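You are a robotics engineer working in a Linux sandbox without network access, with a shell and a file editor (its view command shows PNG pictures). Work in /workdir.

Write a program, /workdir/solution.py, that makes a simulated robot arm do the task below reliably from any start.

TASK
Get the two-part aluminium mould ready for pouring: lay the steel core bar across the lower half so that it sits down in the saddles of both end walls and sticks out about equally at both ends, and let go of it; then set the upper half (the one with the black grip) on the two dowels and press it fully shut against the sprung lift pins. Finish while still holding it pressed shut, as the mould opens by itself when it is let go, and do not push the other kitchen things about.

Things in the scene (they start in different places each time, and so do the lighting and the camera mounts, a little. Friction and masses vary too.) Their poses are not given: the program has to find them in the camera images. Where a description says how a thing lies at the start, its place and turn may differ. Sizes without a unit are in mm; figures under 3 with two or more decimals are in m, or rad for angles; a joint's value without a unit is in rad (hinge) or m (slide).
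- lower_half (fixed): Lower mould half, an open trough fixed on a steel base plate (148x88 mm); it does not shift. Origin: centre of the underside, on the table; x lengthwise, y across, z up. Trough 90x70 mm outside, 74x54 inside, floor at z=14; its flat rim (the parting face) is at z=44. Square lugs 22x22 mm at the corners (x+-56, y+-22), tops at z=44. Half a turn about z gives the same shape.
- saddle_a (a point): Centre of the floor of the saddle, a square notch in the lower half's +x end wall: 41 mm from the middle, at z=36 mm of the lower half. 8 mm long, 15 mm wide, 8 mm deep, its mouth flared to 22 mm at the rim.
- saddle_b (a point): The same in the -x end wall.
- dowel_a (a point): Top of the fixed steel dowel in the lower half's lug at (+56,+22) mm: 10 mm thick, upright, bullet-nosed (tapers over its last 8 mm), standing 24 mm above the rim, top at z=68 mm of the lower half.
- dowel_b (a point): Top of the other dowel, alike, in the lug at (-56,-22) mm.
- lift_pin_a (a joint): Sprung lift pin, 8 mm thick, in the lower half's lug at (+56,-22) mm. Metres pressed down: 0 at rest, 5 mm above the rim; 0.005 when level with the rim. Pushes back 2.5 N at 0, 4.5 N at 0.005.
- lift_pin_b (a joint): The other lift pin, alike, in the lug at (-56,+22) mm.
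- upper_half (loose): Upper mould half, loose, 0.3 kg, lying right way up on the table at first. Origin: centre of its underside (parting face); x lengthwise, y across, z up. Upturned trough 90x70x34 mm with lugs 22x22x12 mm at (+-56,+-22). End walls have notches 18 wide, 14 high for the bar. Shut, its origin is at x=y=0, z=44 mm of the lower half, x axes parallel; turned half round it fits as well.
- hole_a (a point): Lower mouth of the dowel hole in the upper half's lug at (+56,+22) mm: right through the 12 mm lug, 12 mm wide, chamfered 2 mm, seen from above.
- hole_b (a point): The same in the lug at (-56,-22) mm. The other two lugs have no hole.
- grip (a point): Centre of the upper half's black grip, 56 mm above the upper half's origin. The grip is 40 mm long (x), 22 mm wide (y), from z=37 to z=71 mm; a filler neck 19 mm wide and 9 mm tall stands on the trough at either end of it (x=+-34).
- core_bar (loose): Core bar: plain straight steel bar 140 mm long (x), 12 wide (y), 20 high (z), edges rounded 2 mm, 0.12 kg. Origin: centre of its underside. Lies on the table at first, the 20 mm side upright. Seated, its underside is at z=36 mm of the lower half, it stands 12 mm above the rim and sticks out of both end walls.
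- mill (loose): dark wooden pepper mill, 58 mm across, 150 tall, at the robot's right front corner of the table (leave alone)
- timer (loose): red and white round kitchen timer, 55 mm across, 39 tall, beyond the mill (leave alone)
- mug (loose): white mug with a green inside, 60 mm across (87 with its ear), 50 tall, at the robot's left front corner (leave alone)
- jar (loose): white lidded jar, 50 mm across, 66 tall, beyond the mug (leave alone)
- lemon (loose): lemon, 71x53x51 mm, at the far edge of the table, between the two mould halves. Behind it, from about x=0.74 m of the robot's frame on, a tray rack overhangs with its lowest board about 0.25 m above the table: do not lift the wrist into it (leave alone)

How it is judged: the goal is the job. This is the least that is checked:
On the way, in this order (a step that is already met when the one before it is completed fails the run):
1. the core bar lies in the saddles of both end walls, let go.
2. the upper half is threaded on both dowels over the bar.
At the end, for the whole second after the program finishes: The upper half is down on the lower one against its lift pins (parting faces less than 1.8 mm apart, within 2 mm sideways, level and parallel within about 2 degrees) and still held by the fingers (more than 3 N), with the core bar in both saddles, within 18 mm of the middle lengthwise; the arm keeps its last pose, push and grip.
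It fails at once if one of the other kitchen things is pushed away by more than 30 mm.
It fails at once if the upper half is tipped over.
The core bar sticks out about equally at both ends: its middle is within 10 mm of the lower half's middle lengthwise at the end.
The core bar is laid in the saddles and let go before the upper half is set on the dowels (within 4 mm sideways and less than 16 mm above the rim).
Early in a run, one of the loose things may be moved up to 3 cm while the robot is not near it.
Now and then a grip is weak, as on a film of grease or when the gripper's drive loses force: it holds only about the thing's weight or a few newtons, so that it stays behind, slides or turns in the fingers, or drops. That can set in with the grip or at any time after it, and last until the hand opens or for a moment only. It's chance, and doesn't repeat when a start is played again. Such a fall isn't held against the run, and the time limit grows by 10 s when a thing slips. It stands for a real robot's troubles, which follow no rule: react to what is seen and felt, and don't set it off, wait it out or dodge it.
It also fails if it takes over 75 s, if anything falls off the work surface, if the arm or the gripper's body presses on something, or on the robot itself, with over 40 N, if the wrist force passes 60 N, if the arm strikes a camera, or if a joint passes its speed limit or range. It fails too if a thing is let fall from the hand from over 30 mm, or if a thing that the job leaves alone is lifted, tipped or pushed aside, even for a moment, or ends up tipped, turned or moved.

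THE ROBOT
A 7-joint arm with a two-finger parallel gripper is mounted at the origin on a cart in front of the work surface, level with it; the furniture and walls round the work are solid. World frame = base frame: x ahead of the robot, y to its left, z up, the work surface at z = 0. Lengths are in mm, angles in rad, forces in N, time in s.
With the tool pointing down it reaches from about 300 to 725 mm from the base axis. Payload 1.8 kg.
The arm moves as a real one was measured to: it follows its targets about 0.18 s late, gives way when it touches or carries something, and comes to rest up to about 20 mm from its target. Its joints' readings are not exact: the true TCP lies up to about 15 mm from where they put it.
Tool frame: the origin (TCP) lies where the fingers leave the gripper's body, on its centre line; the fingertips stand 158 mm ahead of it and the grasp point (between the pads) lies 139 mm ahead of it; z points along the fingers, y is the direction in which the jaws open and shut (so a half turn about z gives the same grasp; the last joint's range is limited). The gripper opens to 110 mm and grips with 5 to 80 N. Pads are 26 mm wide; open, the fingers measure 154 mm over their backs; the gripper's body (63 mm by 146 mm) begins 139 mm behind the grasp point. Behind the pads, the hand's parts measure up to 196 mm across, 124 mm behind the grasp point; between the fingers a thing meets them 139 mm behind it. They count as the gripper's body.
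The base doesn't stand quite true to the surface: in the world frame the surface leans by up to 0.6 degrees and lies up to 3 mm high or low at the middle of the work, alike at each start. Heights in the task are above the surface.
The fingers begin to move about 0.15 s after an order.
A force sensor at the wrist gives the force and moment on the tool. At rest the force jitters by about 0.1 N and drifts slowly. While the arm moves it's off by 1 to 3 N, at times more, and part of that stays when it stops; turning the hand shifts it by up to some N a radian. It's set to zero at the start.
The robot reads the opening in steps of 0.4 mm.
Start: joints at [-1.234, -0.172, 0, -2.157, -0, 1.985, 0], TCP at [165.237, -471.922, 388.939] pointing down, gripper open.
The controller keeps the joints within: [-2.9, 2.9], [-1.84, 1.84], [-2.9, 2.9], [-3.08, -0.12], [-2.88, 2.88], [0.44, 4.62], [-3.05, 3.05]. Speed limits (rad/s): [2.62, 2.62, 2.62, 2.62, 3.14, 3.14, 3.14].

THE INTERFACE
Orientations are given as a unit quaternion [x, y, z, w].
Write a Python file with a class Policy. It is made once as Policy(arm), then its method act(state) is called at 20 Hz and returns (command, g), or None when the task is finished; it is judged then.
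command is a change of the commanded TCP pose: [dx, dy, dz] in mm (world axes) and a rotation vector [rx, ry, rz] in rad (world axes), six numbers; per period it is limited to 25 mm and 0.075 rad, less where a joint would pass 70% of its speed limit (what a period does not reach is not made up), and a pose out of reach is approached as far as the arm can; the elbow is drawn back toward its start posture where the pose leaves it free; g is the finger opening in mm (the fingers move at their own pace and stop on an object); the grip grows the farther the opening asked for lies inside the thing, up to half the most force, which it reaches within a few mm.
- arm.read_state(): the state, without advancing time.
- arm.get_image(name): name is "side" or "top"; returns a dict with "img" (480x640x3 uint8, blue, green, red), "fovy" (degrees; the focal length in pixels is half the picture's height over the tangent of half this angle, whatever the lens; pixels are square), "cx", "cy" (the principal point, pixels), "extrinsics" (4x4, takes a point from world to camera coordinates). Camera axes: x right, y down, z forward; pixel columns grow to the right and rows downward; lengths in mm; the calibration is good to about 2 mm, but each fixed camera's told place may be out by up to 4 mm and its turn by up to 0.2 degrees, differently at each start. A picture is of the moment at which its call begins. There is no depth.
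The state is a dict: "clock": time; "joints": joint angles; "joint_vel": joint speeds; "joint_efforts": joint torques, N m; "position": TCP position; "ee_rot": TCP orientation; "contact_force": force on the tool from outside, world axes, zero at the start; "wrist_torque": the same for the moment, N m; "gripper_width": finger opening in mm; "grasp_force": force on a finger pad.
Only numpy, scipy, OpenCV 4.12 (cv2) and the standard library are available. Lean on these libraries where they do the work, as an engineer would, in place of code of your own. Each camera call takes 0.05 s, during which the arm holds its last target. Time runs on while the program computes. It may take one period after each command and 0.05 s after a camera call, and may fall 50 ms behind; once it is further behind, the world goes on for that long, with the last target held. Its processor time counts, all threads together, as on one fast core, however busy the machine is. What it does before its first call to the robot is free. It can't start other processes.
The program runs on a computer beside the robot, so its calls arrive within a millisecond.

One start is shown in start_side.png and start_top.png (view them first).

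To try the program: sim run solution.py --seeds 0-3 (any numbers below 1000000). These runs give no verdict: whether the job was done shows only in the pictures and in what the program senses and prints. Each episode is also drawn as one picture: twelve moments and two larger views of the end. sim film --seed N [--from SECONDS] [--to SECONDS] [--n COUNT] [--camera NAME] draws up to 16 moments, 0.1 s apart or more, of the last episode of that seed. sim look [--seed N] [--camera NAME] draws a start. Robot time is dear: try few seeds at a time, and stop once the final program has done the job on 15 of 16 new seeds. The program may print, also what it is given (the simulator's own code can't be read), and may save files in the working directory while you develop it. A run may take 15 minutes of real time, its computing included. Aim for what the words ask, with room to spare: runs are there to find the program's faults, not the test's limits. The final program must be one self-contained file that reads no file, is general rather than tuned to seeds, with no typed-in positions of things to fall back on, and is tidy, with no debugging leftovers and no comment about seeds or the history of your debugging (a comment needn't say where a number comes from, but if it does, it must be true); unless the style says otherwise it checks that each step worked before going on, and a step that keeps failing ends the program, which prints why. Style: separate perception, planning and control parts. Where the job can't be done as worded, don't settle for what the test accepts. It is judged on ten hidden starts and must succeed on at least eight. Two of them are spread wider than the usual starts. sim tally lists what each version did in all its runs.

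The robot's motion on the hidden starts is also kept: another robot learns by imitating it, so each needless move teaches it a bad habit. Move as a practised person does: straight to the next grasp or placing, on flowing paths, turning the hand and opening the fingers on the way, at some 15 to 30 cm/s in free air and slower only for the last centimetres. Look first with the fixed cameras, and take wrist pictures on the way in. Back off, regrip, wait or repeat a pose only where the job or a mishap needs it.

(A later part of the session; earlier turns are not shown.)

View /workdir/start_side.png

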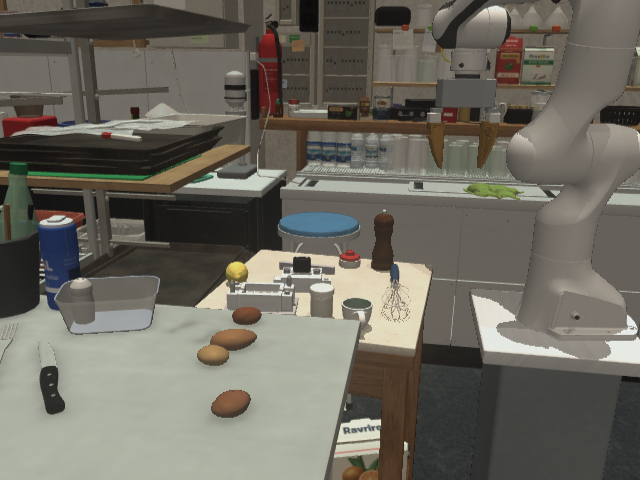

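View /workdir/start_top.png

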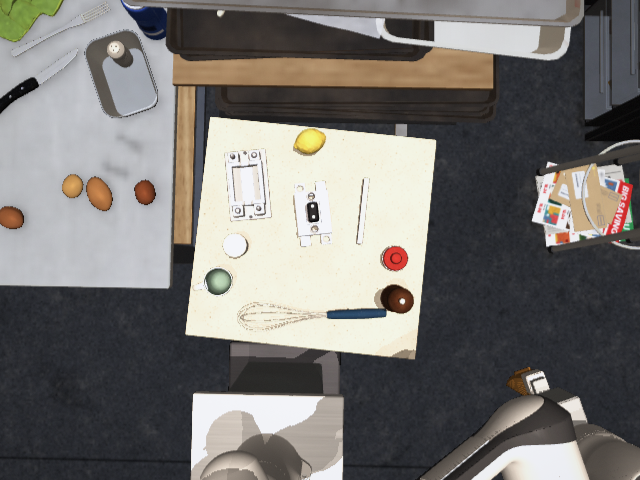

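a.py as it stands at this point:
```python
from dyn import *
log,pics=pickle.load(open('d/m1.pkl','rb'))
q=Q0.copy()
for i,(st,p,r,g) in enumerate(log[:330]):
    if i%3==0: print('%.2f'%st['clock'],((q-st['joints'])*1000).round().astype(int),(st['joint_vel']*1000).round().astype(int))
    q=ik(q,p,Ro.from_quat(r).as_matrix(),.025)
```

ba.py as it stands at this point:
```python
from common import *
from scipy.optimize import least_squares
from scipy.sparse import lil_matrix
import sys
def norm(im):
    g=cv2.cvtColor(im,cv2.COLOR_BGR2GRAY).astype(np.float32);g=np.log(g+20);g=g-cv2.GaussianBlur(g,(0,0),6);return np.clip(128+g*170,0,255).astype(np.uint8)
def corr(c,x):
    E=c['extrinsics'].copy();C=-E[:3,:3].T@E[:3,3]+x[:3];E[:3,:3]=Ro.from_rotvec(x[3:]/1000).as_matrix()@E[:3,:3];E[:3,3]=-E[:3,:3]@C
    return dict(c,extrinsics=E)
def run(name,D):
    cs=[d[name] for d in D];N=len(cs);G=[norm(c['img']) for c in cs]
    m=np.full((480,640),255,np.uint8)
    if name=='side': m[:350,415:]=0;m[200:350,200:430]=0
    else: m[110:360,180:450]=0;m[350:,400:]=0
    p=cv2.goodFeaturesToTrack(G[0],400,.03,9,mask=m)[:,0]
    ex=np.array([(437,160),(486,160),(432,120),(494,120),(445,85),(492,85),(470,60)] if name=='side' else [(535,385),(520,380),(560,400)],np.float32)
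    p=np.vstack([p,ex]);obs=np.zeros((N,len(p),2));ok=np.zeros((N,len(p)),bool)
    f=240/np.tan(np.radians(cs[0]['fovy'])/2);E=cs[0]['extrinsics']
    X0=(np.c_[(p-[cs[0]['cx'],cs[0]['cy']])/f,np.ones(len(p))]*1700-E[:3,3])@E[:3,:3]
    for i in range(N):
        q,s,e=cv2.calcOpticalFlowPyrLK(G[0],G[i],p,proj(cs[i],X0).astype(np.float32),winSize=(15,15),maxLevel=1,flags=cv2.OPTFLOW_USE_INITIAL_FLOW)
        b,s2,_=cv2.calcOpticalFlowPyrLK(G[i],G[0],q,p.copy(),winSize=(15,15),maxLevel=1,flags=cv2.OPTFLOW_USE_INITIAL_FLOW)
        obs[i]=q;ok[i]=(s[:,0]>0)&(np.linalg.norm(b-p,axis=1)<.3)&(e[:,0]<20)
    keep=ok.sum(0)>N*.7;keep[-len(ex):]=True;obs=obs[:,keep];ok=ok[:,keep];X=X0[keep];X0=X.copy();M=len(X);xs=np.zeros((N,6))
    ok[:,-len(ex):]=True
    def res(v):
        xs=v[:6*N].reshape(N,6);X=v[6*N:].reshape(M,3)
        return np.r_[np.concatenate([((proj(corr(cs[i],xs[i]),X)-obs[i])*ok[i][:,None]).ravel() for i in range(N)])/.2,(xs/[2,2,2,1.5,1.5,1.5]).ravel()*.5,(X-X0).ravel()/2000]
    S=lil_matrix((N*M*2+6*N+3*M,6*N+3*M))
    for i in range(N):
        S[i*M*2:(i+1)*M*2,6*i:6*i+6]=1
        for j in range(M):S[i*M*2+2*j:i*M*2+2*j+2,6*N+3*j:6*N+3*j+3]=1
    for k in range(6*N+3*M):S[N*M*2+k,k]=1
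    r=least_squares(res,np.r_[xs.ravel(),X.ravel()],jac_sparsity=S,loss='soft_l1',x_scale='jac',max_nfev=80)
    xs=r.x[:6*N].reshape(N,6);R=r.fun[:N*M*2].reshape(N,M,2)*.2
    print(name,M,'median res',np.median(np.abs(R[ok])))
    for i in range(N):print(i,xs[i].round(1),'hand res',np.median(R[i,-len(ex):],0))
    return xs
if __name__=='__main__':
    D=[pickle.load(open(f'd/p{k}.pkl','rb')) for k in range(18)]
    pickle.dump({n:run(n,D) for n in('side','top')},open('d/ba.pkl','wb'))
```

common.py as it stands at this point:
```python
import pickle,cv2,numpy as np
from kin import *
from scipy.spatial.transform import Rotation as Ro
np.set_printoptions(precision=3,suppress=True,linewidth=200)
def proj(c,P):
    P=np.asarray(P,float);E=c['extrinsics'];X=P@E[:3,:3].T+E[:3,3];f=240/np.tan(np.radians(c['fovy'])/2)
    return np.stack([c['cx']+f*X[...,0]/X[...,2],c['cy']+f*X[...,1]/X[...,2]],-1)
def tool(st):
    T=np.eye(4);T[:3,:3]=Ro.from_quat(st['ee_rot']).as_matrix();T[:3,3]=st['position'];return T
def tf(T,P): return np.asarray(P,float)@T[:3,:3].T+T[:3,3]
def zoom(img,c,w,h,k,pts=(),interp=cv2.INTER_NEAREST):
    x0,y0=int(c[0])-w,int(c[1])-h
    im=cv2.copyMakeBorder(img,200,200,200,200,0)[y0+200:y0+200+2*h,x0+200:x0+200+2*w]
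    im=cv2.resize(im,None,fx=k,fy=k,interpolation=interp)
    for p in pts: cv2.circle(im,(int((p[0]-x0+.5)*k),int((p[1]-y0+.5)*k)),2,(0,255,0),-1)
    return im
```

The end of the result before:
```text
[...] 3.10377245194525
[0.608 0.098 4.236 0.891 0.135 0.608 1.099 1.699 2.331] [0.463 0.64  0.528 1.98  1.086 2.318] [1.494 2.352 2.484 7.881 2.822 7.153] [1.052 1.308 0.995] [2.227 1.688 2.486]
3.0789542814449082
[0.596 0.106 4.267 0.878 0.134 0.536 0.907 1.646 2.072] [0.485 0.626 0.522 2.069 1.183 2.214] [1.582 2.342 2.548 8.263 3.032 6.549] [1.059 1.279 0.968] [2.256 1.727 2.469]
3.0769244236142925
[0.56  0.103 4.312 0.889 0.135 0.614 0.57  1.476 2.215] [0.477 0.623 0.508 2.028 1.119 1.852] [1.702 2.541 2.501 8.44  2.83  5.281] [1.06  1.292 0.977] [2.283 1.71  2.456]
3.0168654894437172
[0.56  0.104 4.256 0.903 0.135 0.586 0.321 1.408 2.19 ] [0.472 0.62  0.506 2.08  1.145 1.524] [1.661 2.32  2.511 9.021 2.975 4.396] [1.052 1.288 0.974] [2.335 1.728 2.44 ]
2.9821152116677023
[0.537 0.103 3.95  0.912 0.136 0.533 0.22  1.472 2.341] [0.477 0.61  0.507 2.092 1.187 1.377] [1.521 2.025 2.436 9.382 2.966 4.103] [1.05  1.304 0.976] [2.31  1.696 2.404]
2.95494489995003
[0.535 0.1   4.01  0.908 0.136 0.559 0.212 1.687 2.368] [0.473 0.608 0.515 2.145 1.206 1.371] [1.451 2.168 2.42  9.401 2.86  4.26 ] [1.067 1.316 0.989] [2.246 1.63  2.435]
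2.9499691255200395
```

```bash
cd /workdir; cat > a.py <<'E'
from common import *
A=[];B=[];C=[]
for f,k in(('m0',5),('m0',7),('m1',16),('m2',14)):
    im=pickle.load(open(f'd/{f}.pkl','rb'))[1][k]['top']['img'][110:360,190:440]
    t=im.astype(np.float32)+5;c=np.log(t[...,0])-np.log(t[...,1:].mean(2));v=t.mean(2)
    H=np.histogram2d(c.ravel(),v.ravel(),[250,250],[[-.45,.1],[10,260]])[0]
    A.append(cv2.resize(im,(500,500)));B.append(cv2.cvtColor(cv2.resize(np.clip(220+c*700,0,255).astype(np.uint8),(500,500)),8));C.append(cv2.cvtColor(cv2.resize(np.clip(np.log1p(H)*70,0,255).astype(np.uint8)[::-1],(500,500),interpolation=0),8))
cv2.imwrite('d/T.png',np.vstack([np.hstack(x) for x in(A,B,C)]))
E
python3 a.py
```

View /workdir/d/T.png

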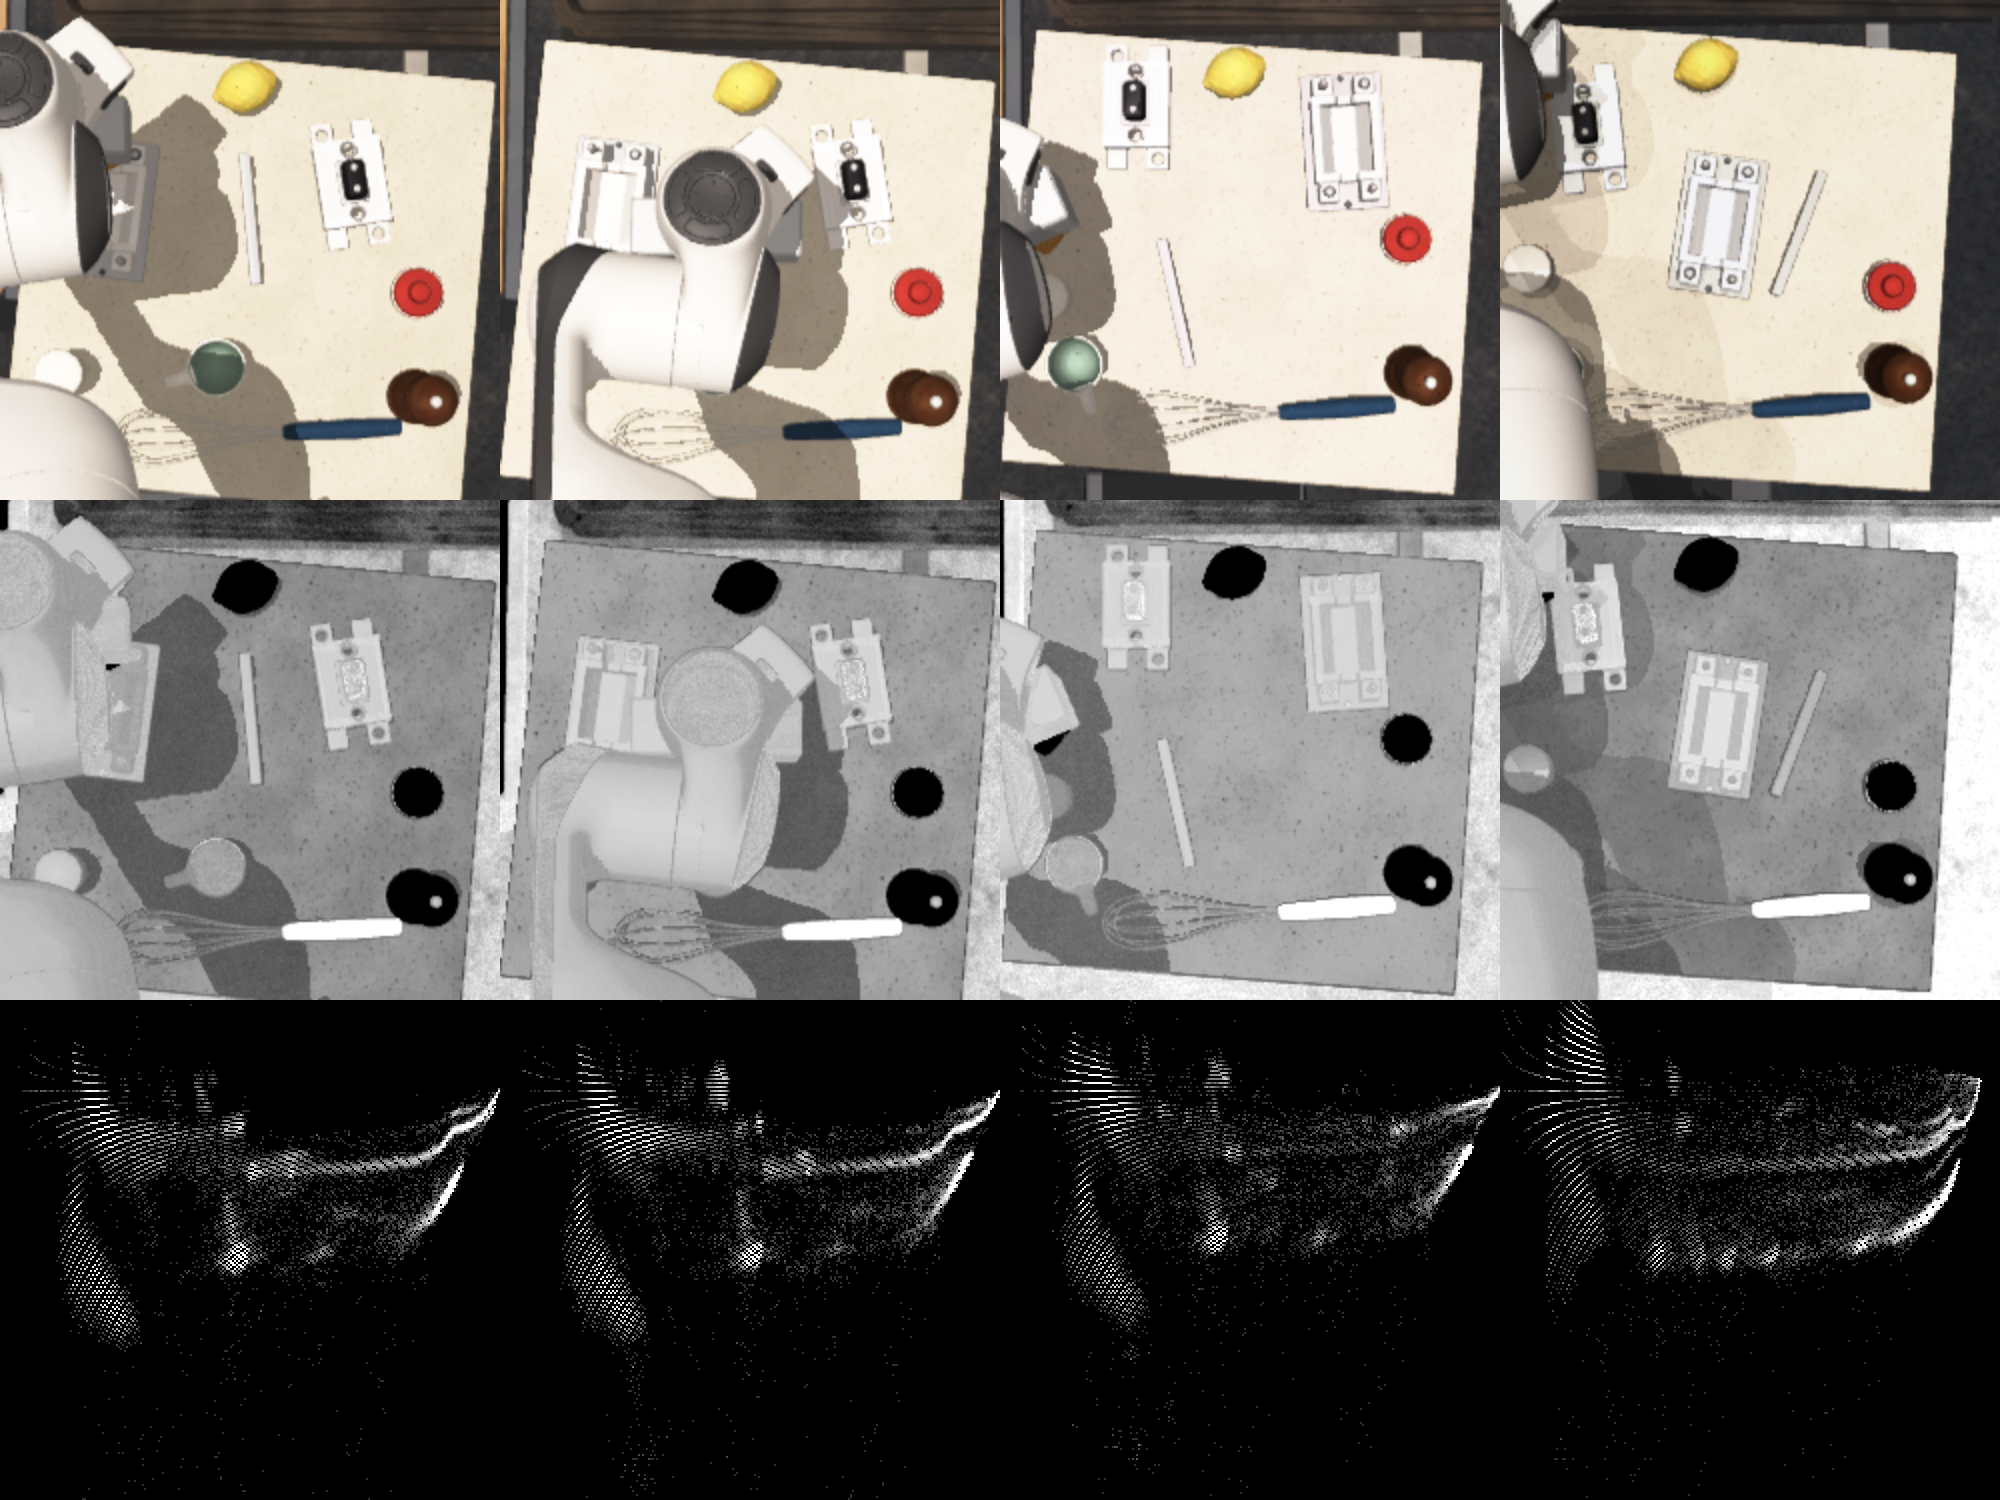

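```bash
cd /workdir; cat > s1_head.py <<'E'
"""Lay the core bar in the lower mould half, set the upper half on and press it shut.

Parts of this file: arm model, perception, planning, control, and the task itself (Policy).
Lengths are in mm, angles in rad, forces in N. Poses are in the table frame, whose z = 0 is the
work surface: a part's pose is (x, y, yaw), the hand's is (x, y, z, yaw, pitch) of the point
between the fingertips.
"""
from dataclasses import dataclass

import cv2
import numpy as np
from scipy.ndimage import map_coordinates
from scipy.spatial.transform import Rotation

cv2.setNumThreads(1)

PERIOD = 0.05

# The parts, from the task description.
BAR_HALF_LENGTH, BAR_WIDTH, BAR_HEIGHT, BAR_WEIGHT = 70.0, 12.0, 20.0, 1.2
GRIP_WIDTH, GRIP_BOTTOM, GRIP_TOP, UPPER_WEIGHT = 22.0, 37.0, 71.0, 2.9
SADDLE_HEIGHT, RIM_HEIGHT, DOWEL_HEIGHT = 36.0, 44.0, 68.0


def rigid(rotation, translation):
    matrix = np.eye(4)
    matrix[:3, :3], matrix[:3, 3] = rotation, translation
    return matrix


def transform(matrix, points):
    return np.asarray(points, float) @ matrix[:3, :3].T + matrix[:3, 3]


def turn(rotvec):
    return Rotation.from_rotvec(rotvec).as_matrix()


def turn_between(start, end):
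    return Rotation.from_matrix(end @ start.T).as_rotvec()


def part_frame(pose, height=0.0):
    return rigid(turn([0, 0, pose[2]]), [pose[0], pose[1], height])


def hand_frame(pose):
    """Frame at the fingertips: x along the pads, y across the jaws, z up toward the wrist."""
    return rigid(turn([0, 0, pose[3]]) @ turn([0, pose[4], 0]), pose[:3])


def half_turn_wrap(yaw):
    """All parts and the hand look alike after half a turn."""
    return (yaw + np.pi / 2) % np.pi - np.pi / 2


# ======================================================================================
# Arm model
# ======================================================================================

START_JOINTS = np.array([-1.234, -0.172, 0.0, -2.157, 0.0, 1.985, 0.0])
LINKS = [(0, 333, 0), (0, 0, -1), (0, 316, 1), (82.5, 0, 1), (-82.5, 384, -1), (0, 0, 1),
         (88, 0, 1)]  # modified DH: a, d, twist in quarter turns
FLANGE, TCP, FINGER_LENGTH = 107.0, 190.5, 158.0
FLIP = np.diag([1.0, -1.0, -1.0])  # between tool axes and hand_frame axes

# Calibration of the cell: true joint angle minus its reading, and the lean of the work surface.
JOINT_OFFSETS = np.array([0.0, 3.7, 8.5, -3.5, 18.3, -6.3, -10.5]) * 1e-3
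TABLE_IN_BASE = rigid(turn([0.0, 0.0, 0.0]), [0.0, 0.0, 0.0])
BASE_IN_TABLE = np.linalg.inv(TABLE_IN_BASE)

# The arm's impedance controller and dynamics, identified from recorded motion (SI units).
JOINT_STIFFNESS = np.array([40, 30, 50, 25, 35, 25, 10.0])
JOINT_DAMPING = np.array([4, 6, 5, 5, 3, 2, 1.0]) + 0.2
FLANGE_STIFFNESS = np.repeat([400.0, 15.0], 3)
FLANGE_DAMPING = np.repeat([37.0, 2.0], 3)
JOINT_FRICTION = np.array([0.7, 1.1, 0.6, 1.0, 0.7, 0.72, 0.44])
SAG_TORQUE = np.array([0, -2.4, 0, 1.1, 0, 0, 0])
ROTOR_INERTIA = np.array([0.2, 0.25, 0.2, 0.17, 0.07, 0.06, 0.04])
LINK_BODIES = [(2.93, (0, -18, -39), 0.02), (2.94, (3, -74, 9), 0.03), (2.24, (41, -5, -29), 0.02),
               (2.62, (-46, 63, -8), 0.03), (2.33, (-2, 29, -97), 0.03),
               (1.82, (60, -41, -10), 0.005), (1.63, (2, 3, 139), 0.0065)]  # mass, centre, inertia


def link_frames(joints):
    frames, matrix = [], np.eye(4)
    for (a, d, twist), angle in zip(LINKS, joints):
        c, s, ct, st = np.cos(angle), np.sin(angle), 1 - abs(twist), twist
        matrix = matrix @ np.array([[c, -s, 0, a], [s * ct, c * ct, -st, -st * d],
                                    [s * st, c * st, ct, ct * d], [0, 0, 0, 1]])
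        frames.append(matrix)
    return np.array(frames)


def tip_frame(frames):
    return frames[-1] @ rigid(FLIP, [0, 0, TCP + FINGER_LENGTH])


class ArmModel:
    """Kinematics and dynamics of the arm at one joint reading."""

    def __init__(self, joints):
        self.frames = BASE_IN_TABLE @ link_frames(joints + JOINT_OFFSETS)
        self.hand = tip_frame(self.frames)
        self.hand_as_read = tip_frame(link_frames(joints))

    def jacobian(self, point):
        axes, origins = self.frames[:, :3, 2], self.frames[:, :3, 3]
        return np.vstack([np.cross(axes, point - origins).T / 1000, axes.T])

    def impedance(self):
        """Joint-space stiffness and damping."""
        jac = self.jacobian(transform(self.frames[-1], [0, 0, FLANGE]))
        return (np.diag(JOINT_STIFFNESS) + jac.T * FLANGE_STIFFNESS @ jac,
                np.diag(JOINT_DAMPING) + jac.T * FLANGE_DAMPING @ jac)

    def inertia(self):
        total = np.diag(ROTOR_INERTIA)
        for link, (mass, centre, inertia) in enumerate(LINK_BODIES):
            jac = self.jacobian(transform(self.frames[link], centre))
            jac[:, link + 1:] = 0
            total = total + jac.T * np.repeat([mass, inertia], 3) @ jac
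        return total


E
cat > s2_perc.py <<'E'
# ======================================================================================
# Perception
# ======================================================================================

def sample(image, pixels):
    return map_coordinates(image, [pixels[..., 1], pixels[..., 0]], order=1, mode="nearest")


def unit(vectors):
    return vectors / np.linalg.norm(vectors, axis=-1, keepdims=True)


class Camera:
    """Pinhole camera in the table frame; `error` corrects its told place (mm) and turn (mrad)."""

    def __init__(self, shot, error=np.zeros(6)):
        self.focal = shot["img"].shape[0] / 2 / np.tan(np.radians(shot["fovy"]) / 2)
        self.principal = np.array([shot["cx"], shot["cy"]])
        told = np.asarray(shot["extrinsics"]) @ TABLE_IN_BASE
        self.rotation = turn(error[3:] / 1000) @ told[:3, :3]
        self.place = error[:3] - told[:3, :3].T @ told[:3, 3]

    def project(self, points):
        local = (points - self.place) @ self.rotation.T
        return self.principal + self.focal * local[..., :2] / local[..., 2:]

    def at_height(self, pixels, height):
        flat = (np.asarray(pixels, float) - self.principal) / self.focal
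        rays = np.concatenate([flat, np.ones_like(flat[..., :1])], -1) @ self.rotation
        return self.place + rays * (height - self.place[2]) / rays[..., 2:]


class TopCalibration:
    """Finds the top camera's error from the dark round cap on the arm's wrist."""

    PRIOR = np.array([2.3, 2.3, 2.3, 1.8, 1.8, 1.8])
    PIXEL_NOISE = 0.25
    ANGLES = np.linspace(0, 2 * np.pi, 48, endpoint=False)
    RIM = np.c_[0.6 + 34.6 * np.cos(ANGLES), 0.2 + 34.2 * np.sin(ANGLES),
                -72.5 + 7.3 * np.cos(ANGLES)]  # in the last link's frame with joint 7 at zero

    def __init__(self):
        self.error = np.zeros(6)
        self.information = np.diag(self.PRIOR ** -2.0)
        self.sightings = 0

    def update(self, shot, joints):
        wrist = ArmModel(np.r_[joints[:6], -JOINT_OFFSETS[6]]).frames[-1]
        rim = transform(wrist, self.RIM)
        camera = Camera(shot, self.error)
        shift = self._cap_shift(shot["img"], camera.project(rim))
        if shift is None:
            return
        centre = rim.mean(0)
        slope = np.array([Camera(shot, self.error + step).project(centre) - camera.project(centre)
                          for step in np.eye(6)]).T / self.PIXEL_NOISE
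        self.information += slope.T @ slope
        self.error = self.error + np.linalg.solve(self.information,
                                                  slope.T @ shift / self.PIXEL_NOISE)
        self.sightings += 1

    @staticmethod
    def _cap_shift(image, rim):
        """Pixel shift from the predicted rim to the seen dark-to-bright edge, or None."""
        if (rim < 10).any() or (rim > np.array(image.shape[1::-1]) - 10).any():
            return None
        grey = cv2.cvtColor(image, cv2.COLOR_BGR2GRAY).astype(np.float32)
        normals, shift = unit(rim - rim.mean(0)), np.zeros(2)
        for reach, tolerance in ((9.0, 2.0), (3.0, 0.8)):
            steps = np.arange(-reach, reach + 0.1, 0.25)
            profiles = sample(grey, rim[:, None] + shift + normals[:, None] * steps[:, None])
            rise = profiles[:, 6:] - profiles[:, :-6]
            peak = rise.argmax(1)
            near = np.abs(np.arange(len(steps) - 1) - peak[:, None] - 2.5) < 5.5
            weights = np.diff(profiles).clip(0) * near + 1e-6
            edges = weights @ (steps[1:] - 0.125) / weights.sum(1)
            clear = (rise.max(1) > 40) & (profiles[np.arange(len(rim)), peak] < 140)
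            good = clear
            for slack in (3, 1.5, 1):
                if good.sum() < len(rim) / 2:
                    return None
                fit = np.linalg.lstsq(normals[good], edges[good], rcond=None)[0]
                good = clear & (np.abs(normals @ fit - edges) < tolerance * slack)
            shift = shift + fit
        return shift


class Shape:
    """A part as seen from above: an outline of walls (corners, height) and a footprint."""

    CELL = 3.0  # size of a cell in the coarse search
    YAWS = np.radians(np.arange(-90, 90, 5))

    def __init__(self, walls, footprint, black=None):
        points, normals, heights = [], [], []
        for start, end, height in walls:
            start, end = np.array(start, float), np.array(end, float)
            length = np.linalg.norm(end - start)
            along = (end - start) / length
            for distance in np.linspace(3, length - 3, max(4, int(length / 3))):
                for sign in (1, -1):
                    points.append(sign * (start + along * distance))
                    normals.append(sign * np.array([along[1], -along[0]]))
                    heights.append(height)
        self.points, self.heights = np.array(points), np.array(heights, float)
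        self.normals = np.c_[normals, np.zeros(len(normals))]
        self.has_black = black is not None
        self.templates = [self._templates(footprint, black, yaw) for yaw in self.YAWS]

    def _templates(self, footprint, black, yaw):
        x, y = np.mgrid[-96:97, -96:97]
        along = x * np.cos(yaw) + y * np.sin(yaw)
        across = y * np.cos(yaw) - x * np.sin(yaw)

        def cover(boxes, grow):
            mask = np.any([(np.abs(np.abs(along) - cx) <= hx + grow)
                           & (np.abs(np.abs(across) - cy) <= hy + grow)
                           for cx, cy, hx, hy in boxes], 0)
            return cv2.blur(mask.astype(np.float32), (3, 3))[::3, ::3]

        inside = cover(footprint, 0)
        ring = cover(footprint, 10) - cover(footprint, 2)
        dark = cover([black], 0) if black else None
        if black:
            inside = inside - cover([black], 4)
        return inside / inside.sum() - ring / ring.sum(), dark / dark.sum() if black else None


def box_shape(half_x, half_y, height):
    return Shape([((half_x, -half_y), (half_x, half_y), height),
                  ((half_x, half_y), (-half_x, half_y), height)], [(0, 0, half_x, half_y)])


LOWER = box_shape(74, 44, 6)
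BAR = box_shape(BAR_HALF_LENGTH, BAR_WIDTH / 2, BAR_HEIGHT - 1)
BAR_ON_SIDE = box_shape(BAR_HALF_LENGTH, BAR_HEIGHT / 2, BAR_WIDTH - 1)
UPPER = Shape([((45, 35), (-45, 35), 34), ((45, -9), (45, 9), 34),
               ((67, 11), (67, 33), 12), ((67, -33), (67, -11), 12),
               ((67, 33), (50, 33), 12), ((50, -33), (67, -33), 12),
               ((50, 11), (67, 11), 12), ((67, -11), (50, -11), 12)],
              [(0, 0, 45, 35), (56, 22, 11, 11)], black=(0, 0, 20, 11))


def brightness_and_blueness(image):
    colour = image.astype(np.float32) + 5
    warm = (colour[..., 1] + colour[..., 2]) / 2
    return (colour[..., 0] + 2 * warm) / 3, np.log(colour[..., 0] / warm)


class Tabletop:
    """Extent and local colour of the cream table, learnt from the first top picture."""

    def __init__(self, shot):
        camera = Camera(shot)
        value, blue = brightness_and_blueness(shot["img"])
        x, y = np.mgrid[350:700:5, -250:150:5]  # well inside the arm's reach
        probe = camera.project(np.stack([x, y, 0 * x], -1))
        level, tint = np.median(sample(value, probe)), np.median(sample(blue, probe))
        cream = (value > 80) & (blue > tint - 0.2) & (blue < tint + 0.025)
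        cream = cv2.morphologyEx(cream.astype(np.uint8), cv2.MORPH_OPEN, np.ones((5, 5)))
        labels = cv2.connectedComponents(cream, connectivity=4)[1]
        under = labels[probe[..., 1].astype(int), probe[..., 0].astype(int)]
        top = labels == np.bincount(under[under > 0], minlength=1).argmax()
        hull = cv2.convexHull(cv2.findNonZero(top.astype(np.uint8)))
        self.inside = cv2.fillConvexPoly(np.zeros(value.shape, np.uint8), hull, 1)
        self.corners = camera.at_height(hull[:, 0], 0.0)[:, :2]
        lit = (top & (value > level - 20)).astype(np.float32)
        weight = cv2.blur(lit, (45, 45)) + 1e-3
        self.value = (cv2.blur(value * lit, (45, 45)) + 1e-3 * level) / weight
        self.blue = (cv2.blur(blue * lit, (45, 45)) + 1e-3 * tint) / weight
        self.black_level = np.percentile(value, 1)


@dataclass
class Sighting:
    pose: np.ndarray
    support: float  # share of the outline that was found where the fit puts it


class TopView:
    """One top picture. Bare metal is told from the table by being less yellow."""

    def __init__(self, shot, camera, table):
        self.image, self.camera, self.table = shot["img"], camera, table
        self.value, blue = brightness_and_blueness(shot["img"])
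        # Highlights are washed out, so shaded surfaces look more yellow and differ more.
        shade = 1 - np.exp(-(table.value - self.value).clip(0) / 22)
        metal = (blue - table.blue + 0.095 * shade) / (0.045 + 0.045 * shade)
        self.metal = (1.5 * metal - 0.25).clip(0, 1) * (self.value > table.black_level + 45) \
            * (metal < 4) * cv2.dilate(table.inside, np.ones((7, 7)))
        self.black = ((table.black_level + 60 - self.value) / 25).clip(0, 1) * (np.abs(blue) < 0.4)

    def find(self, shape, near=None, keep_out=()):
        """Best match of a shape anywhere on the table, or within a few cm of the pose `near`."""
        if near is None:
            low, high = self.table.corners.min(0), self.table.corners.max(0)
            yaws = range(len(shape.YAWS))
        else:
            low, high = near[:2] - 45, near[:2] + 45
            yaws = np.nonzero(np.abs(half_turn_wrap(shape.YAWS - near[2])) < 0.33)[0]
        x, y = np.mgrid[low[0] - 96:high[0] + 96:shape.CELL, low[1] - 96:high[1] + 96:shape.CELL]
        metal = self._plan_view(self.metal, x, y, shape.heights.mean())
        for obstacle in keep_out:
            metal[obstacle.distance(np.stack([x, y], -1)) < 0] = 0
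        black = self._plan_view(self.black, x, y, GRIP_TOP) if shape.has_black else None
        best, pose = -np.inf, None
        for index in yaws:
            template, black_template = shape.templates[index]
            score = cv2.matchTemplate(metal, template, cv2.TM_CCORR)
            if shape.has_black:
                score += 0.5 * cv2.matchTemplate(black, black_template, cv2.TM_CCORR)
            cell = np.unravel_index(score.argmax(), score.shape)
            if score[cell] > best:
                best, pose = score[cell], np.r_[low + shape.CELL * np.array(cell), shape.YAWS[index]]
        return self.fit_outline(shape, pose)

    def _plan_view(self, image, x, y, height):
        pixels = self.camera.project(np.stack([x, y, 0 * x + height], -1)).astype(np.float32)
        return cv2.remap(image.astype(np.float32), pixels, None, cv2.INTER_LINEAR)

    def fit_outline(self, shape, pose):
        """Moves the shape's outline onto the edges between metal and table."""
        pose = np.array(pose, float)
        for reach in (6.0, 5.0, 4.0, 3.5, 3.5):
            frame = part_frame(pose)
            normals = shape.normals @ frame[:3, :3].T
            points = transform(frame, np.c_[shape.points, shape.heights])
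            points[((self.camera.place - points) * normals).sum(1) > 0, 2] = 0  # wall in sight
            steps = np.linspace(-reach, reach, 13)
            profiles = sample(self.metal, self.camera.project(
                points[:, None] + normals[:, None] * steps[:, None]))
            valid = (profiles[:, :3].max(1) > 0.6) & (profiles[:, -2:].min(1) < 0.3)
            filled = np.maximum.accumulate(profiles[:, ::-1], axis=1)
            edges = 2 * reach * (filled / (filled[:, -1:] + 1e-6)).mean(1) - reach
            arms = points[:, :2] - pose[:2]
            slope = np.c_[normals[:, :2], (arms[:, 0] * normals[:, 1] - arms[:, 1] * normals[:, 0]) / 50]
            weighted = slope.T * (valid / (1 + (edges / reach * 1.5) ** 2))
            pose += np.linalg.solve(weighted @ slope + 0.1 * np.eye(3), weighted @ edges) / [1, 1, 50]
        pose[2] = half_turn_wrap(pose[2])
        return Sighting(pose, np.mean(valid & (np.abs(edges) < 1.8)))

    def fit_lower_marks(self, pose):
        """Refines the lower half's pose on the dark rings of its lift pins and its two screws."""
        angles = np.linspace(0, 2 * np.pi, 16, endpoint=False)
        circle = np.c_[np.cos(angles), np.sin(angles), 0 * angles]
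        marks = [((56, -22, 46), 4.6, (1.5, 8.0)), ((-56, 22, 46), 4.6, (1.5, 8.0)),
                 ((67, 0, 8), 1.5, (5.5,)), ((-67, 0, 8), 1.5, (5.5,))]
        dark = np.concatenate([centre + radius * circle for centre, radius, _ in marks])
        light = np.concatenate([centre + radius * circle
                                for centre, _, radii in marks for radius in (radii * 2)[:2]])
        grey = np.log(self.value)

        def contrast(candidate):
            frame = part_frame(candidate / [1, 1, 60])
            return (sample(grey, self.camera.project(transform(frame, dark))).mean()
                    - sample(grey, self.camera.project(transform(frame, light))).mean())

        start = pose * [1, 1, 60]
        best = minimize(contrast, start, method="Nelder-Mead", options={
            "initial_simplex": start + np.r_[np.zeros((1, 3)), np.eye(3)], "xatol": 0.05}).x
        return best / [1, 1, 60] if np.abs(best - start).max() < 2.5 else pose


E
sed -i 's/^from scipy.spatial.transform import Rotation/from scipy.optimize import minimize\n&/' s1_head.py
cat s1_head.py s2_perc.py > perc.py; cat > tp.py <<'E'
from common import *
import time,perc as S,glob
A=[]
for k in range(len(glob.glob('d/p*.pkl'))):
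    d=pickle.load(open(f'd/p{k}.pkl','rb'));sh=d['top'];t=time.time()
    tb=S.Tabletop(sh);cam=S.Camera(sh);t1=time.time();v=S.TopView(sh,cam,tb);t2=time.time()
    r=[v.find(s) for s in(S.LOWER,S.UPPER,S.BAR)];t3=time.time();m=v.fit_lower_marks(r[0].pose);t4=time.time();v.find(S.UPPER,r[1].pose);t5=time.time()
    print(k,*[f'{x.pose.round(2)} {x.support:.2f}' for x in r],'%.2f'%v.fit_outline(S.BAR_ON_SIDE,r[2].pose).support,((m-r[0].pose)*[1,1,60]).round(1),(np.diff([t,t1,t2,t3,t4,t5])*1000).round(),tb.black_level)
    im=cv2.cvtColor(cv2.resize((v.metal[110:370,180:450]*200).astype(np.uint8),None,fx=1.4,fy=1.4),8);im[...,0]=cv2.resize((np.maximum(v.black,v.metal*.8)[110:370,180:450]*255).astype(np.uint8),None,fx=1.4,fy=1.4)
    for s,x in zip((S.LOWER,S.UPPER,S.BAR),r):
        for p in cam.project(S.transform(S.part_frame(x.pose),np.c_[s.points,s.heights])):im[int((p[1]-110+.5)*1.4),int((p[0]-180+.5)*1.4)]=(0,0,255)
    A.append(im)
A+=[A[0]*0]*(-len(A)%5)
cv2.imwrite('d/T.png',np.vstack([np.hstack(A[i:i+5]) for i in range(0,len(A),5)]))
E
OMP_NUM_THREADS=1 python3 tp.py
```

View /workdir/d/T.png

```text
0 [559.78  64.7   -0.12] 1.00 [ 586.67 -191.21    0.15] 1.00 [539.12 -97.63   0.09] 1.00 0.29 [-0.3 -0.4 -0.3] [15.  3. 62.  4. 10.] 40.333332
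1 [ 586.02 -192.18    0.27] 0.99 [607.88  91.47   0.07] 0.99 [537.96 -75.22  -0.18] 0.99 0.49 [-0.2  0.1 -0.1] [12.  3. 57.  3. 10.] 33.333332
2 [564.66  60.23  -0.24] 0.92 [ 612.35 -185.68    0.02] 1.00 [520.28 -70.6    0.19] 1.00 0.52 [-0.5 -0.7 -0.4] [10.  3. 57.  3. 11.] 29.333334
3 [ 611.63 -199.67    0.05] 1.00 [652.4   24.22  -0.01] 0.99 [459.4  -16.21   0.2 ] 1.00 0.52 [-0.5  0.3 -0.3] [10.  3. 53.  3.  9.] 37.333332
4 [609.82  72.4   -0.25] 1.00 [ 572.49 -209.63   -0.14] 1.00 [526.79 -13.55   0.07] 1.00 0.52 [-0.1 -0.7  0. ] [ 9.  2. 52.  3. 10.] 25.333334
5 [ 586.64 -217.96   -0.13] 1.00 [626.35  46.48  -0.58] 0.96 [542.27 -54.44   0.06] 0.98 0.30 [-0.3  0.3 -0.2] [ 9.  3. 53.  4. 10.] 21.666666
6 [479.82 -23.38  -0.07] 1.00 [ 516.81 -255.63   -0.04] 1.00 [ 535.67 -179.1    -0.04] 1.00 0.52 [-0.3 -0.3  0. ] [ 9.  2. 51.  3.  9.] 32.333332
7 [519.07 -87.89  -0.16] 1.00 [600.12  39.71   0.09] 1.00 [ 507.99 -173.28   -0.38] 1.00 0.51 [-0.6 -0.1  0.2] [ 9.  3. 52.  3.  8.] 23.333334
8 [594.47  91.13  -0.08] 0.96 [ 594.59 -156.46   -0.35] 0.99 [527.67  11.32  -0.06] 0.99 0.51 [-0.3 -0.2 -0.1] [ 9.  3. 52.  3.  9.] 22.66333
9 [ 548.88 -120.99    0.16] 1.00 [628.09  52.64   0.36] 0.99 [461.47   2.69  -0.35] 1.00 0.52 [-0.3 -0.2 -0.2] [ 9.  4. 51.  3.  9.] 30.666666
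10 [588.59  11.    -0.21] 0.97 [ 545.62 -192.65    0.  ] 0.96 [501.37 -59.18  -0.25] 1.00 0.37 [-0.7 -0.4 -0. ] [11.  3. 57.  3. 10.] 30.996664
11 [539.46  73.88  -0.28] 1.00 [ 536.11 -232.79   -0.07] 0.98 [ 533.04 -115.53    0.2 ] 1.00 0.52 [-0.5 -0.6 -0.2] [10.  3. 59.  4. 10.] 33.0
12 [ 467.12 -121.56   -0.2 ] 1.00 [475.64  98.81  -0.21] 0.99 [ 495.86 -242.04   -0.1 ] 1.00 0.52 [0.  0.1 0. ] [10.  2. 60.  4. 11.] 24.666666
13 [ 596.27 -191.39   -0.14] 1.00 [604.12  58.11  -0.39] 0.99 [ 476.56 -110.29   -0.21] 1.00 0.33 [-0.7  0.1 -0.1] [10.  3. 59.  3. 11.] 48.0
14 [ 538.35 -203.24    0.22] 1.00 [542.2  103.4   -0.04] 0.99 [504.82  27.55   0.01] 0.97 0.40 [-0.4 -0.   0.1] [10.  2. 60.  4. 11.] 32.666668
15 [573.62  -5.8   -0.27] 1.00 [ 531.2  -233.68   -0.27] 1.00 [462.91 -62.2   -0.33] 1.00 0.52 [-0.2 -0.1 -0.1] [11.  2. 56.  3.  9.] 38.0
16 [601.58  74.32  -0.08] 0.99 [ 507.45 -239.62    0.07] 0.94 [453.19 -85.13  -0.4 ] 0.99 0.36 [-0.2 -0.5  0. ] [ 9.  2. 55.  3. 11.] 41.0
17 [ 547.93 -169.37   -0.09] 1.00 [594.85  54.47   0.32] 0.98 [502.65 -60.21  -0.05] 1.00 0.50 [-0.4  0.2  0.1] [10.  4. 59.  3. 11.] 27.333334
```

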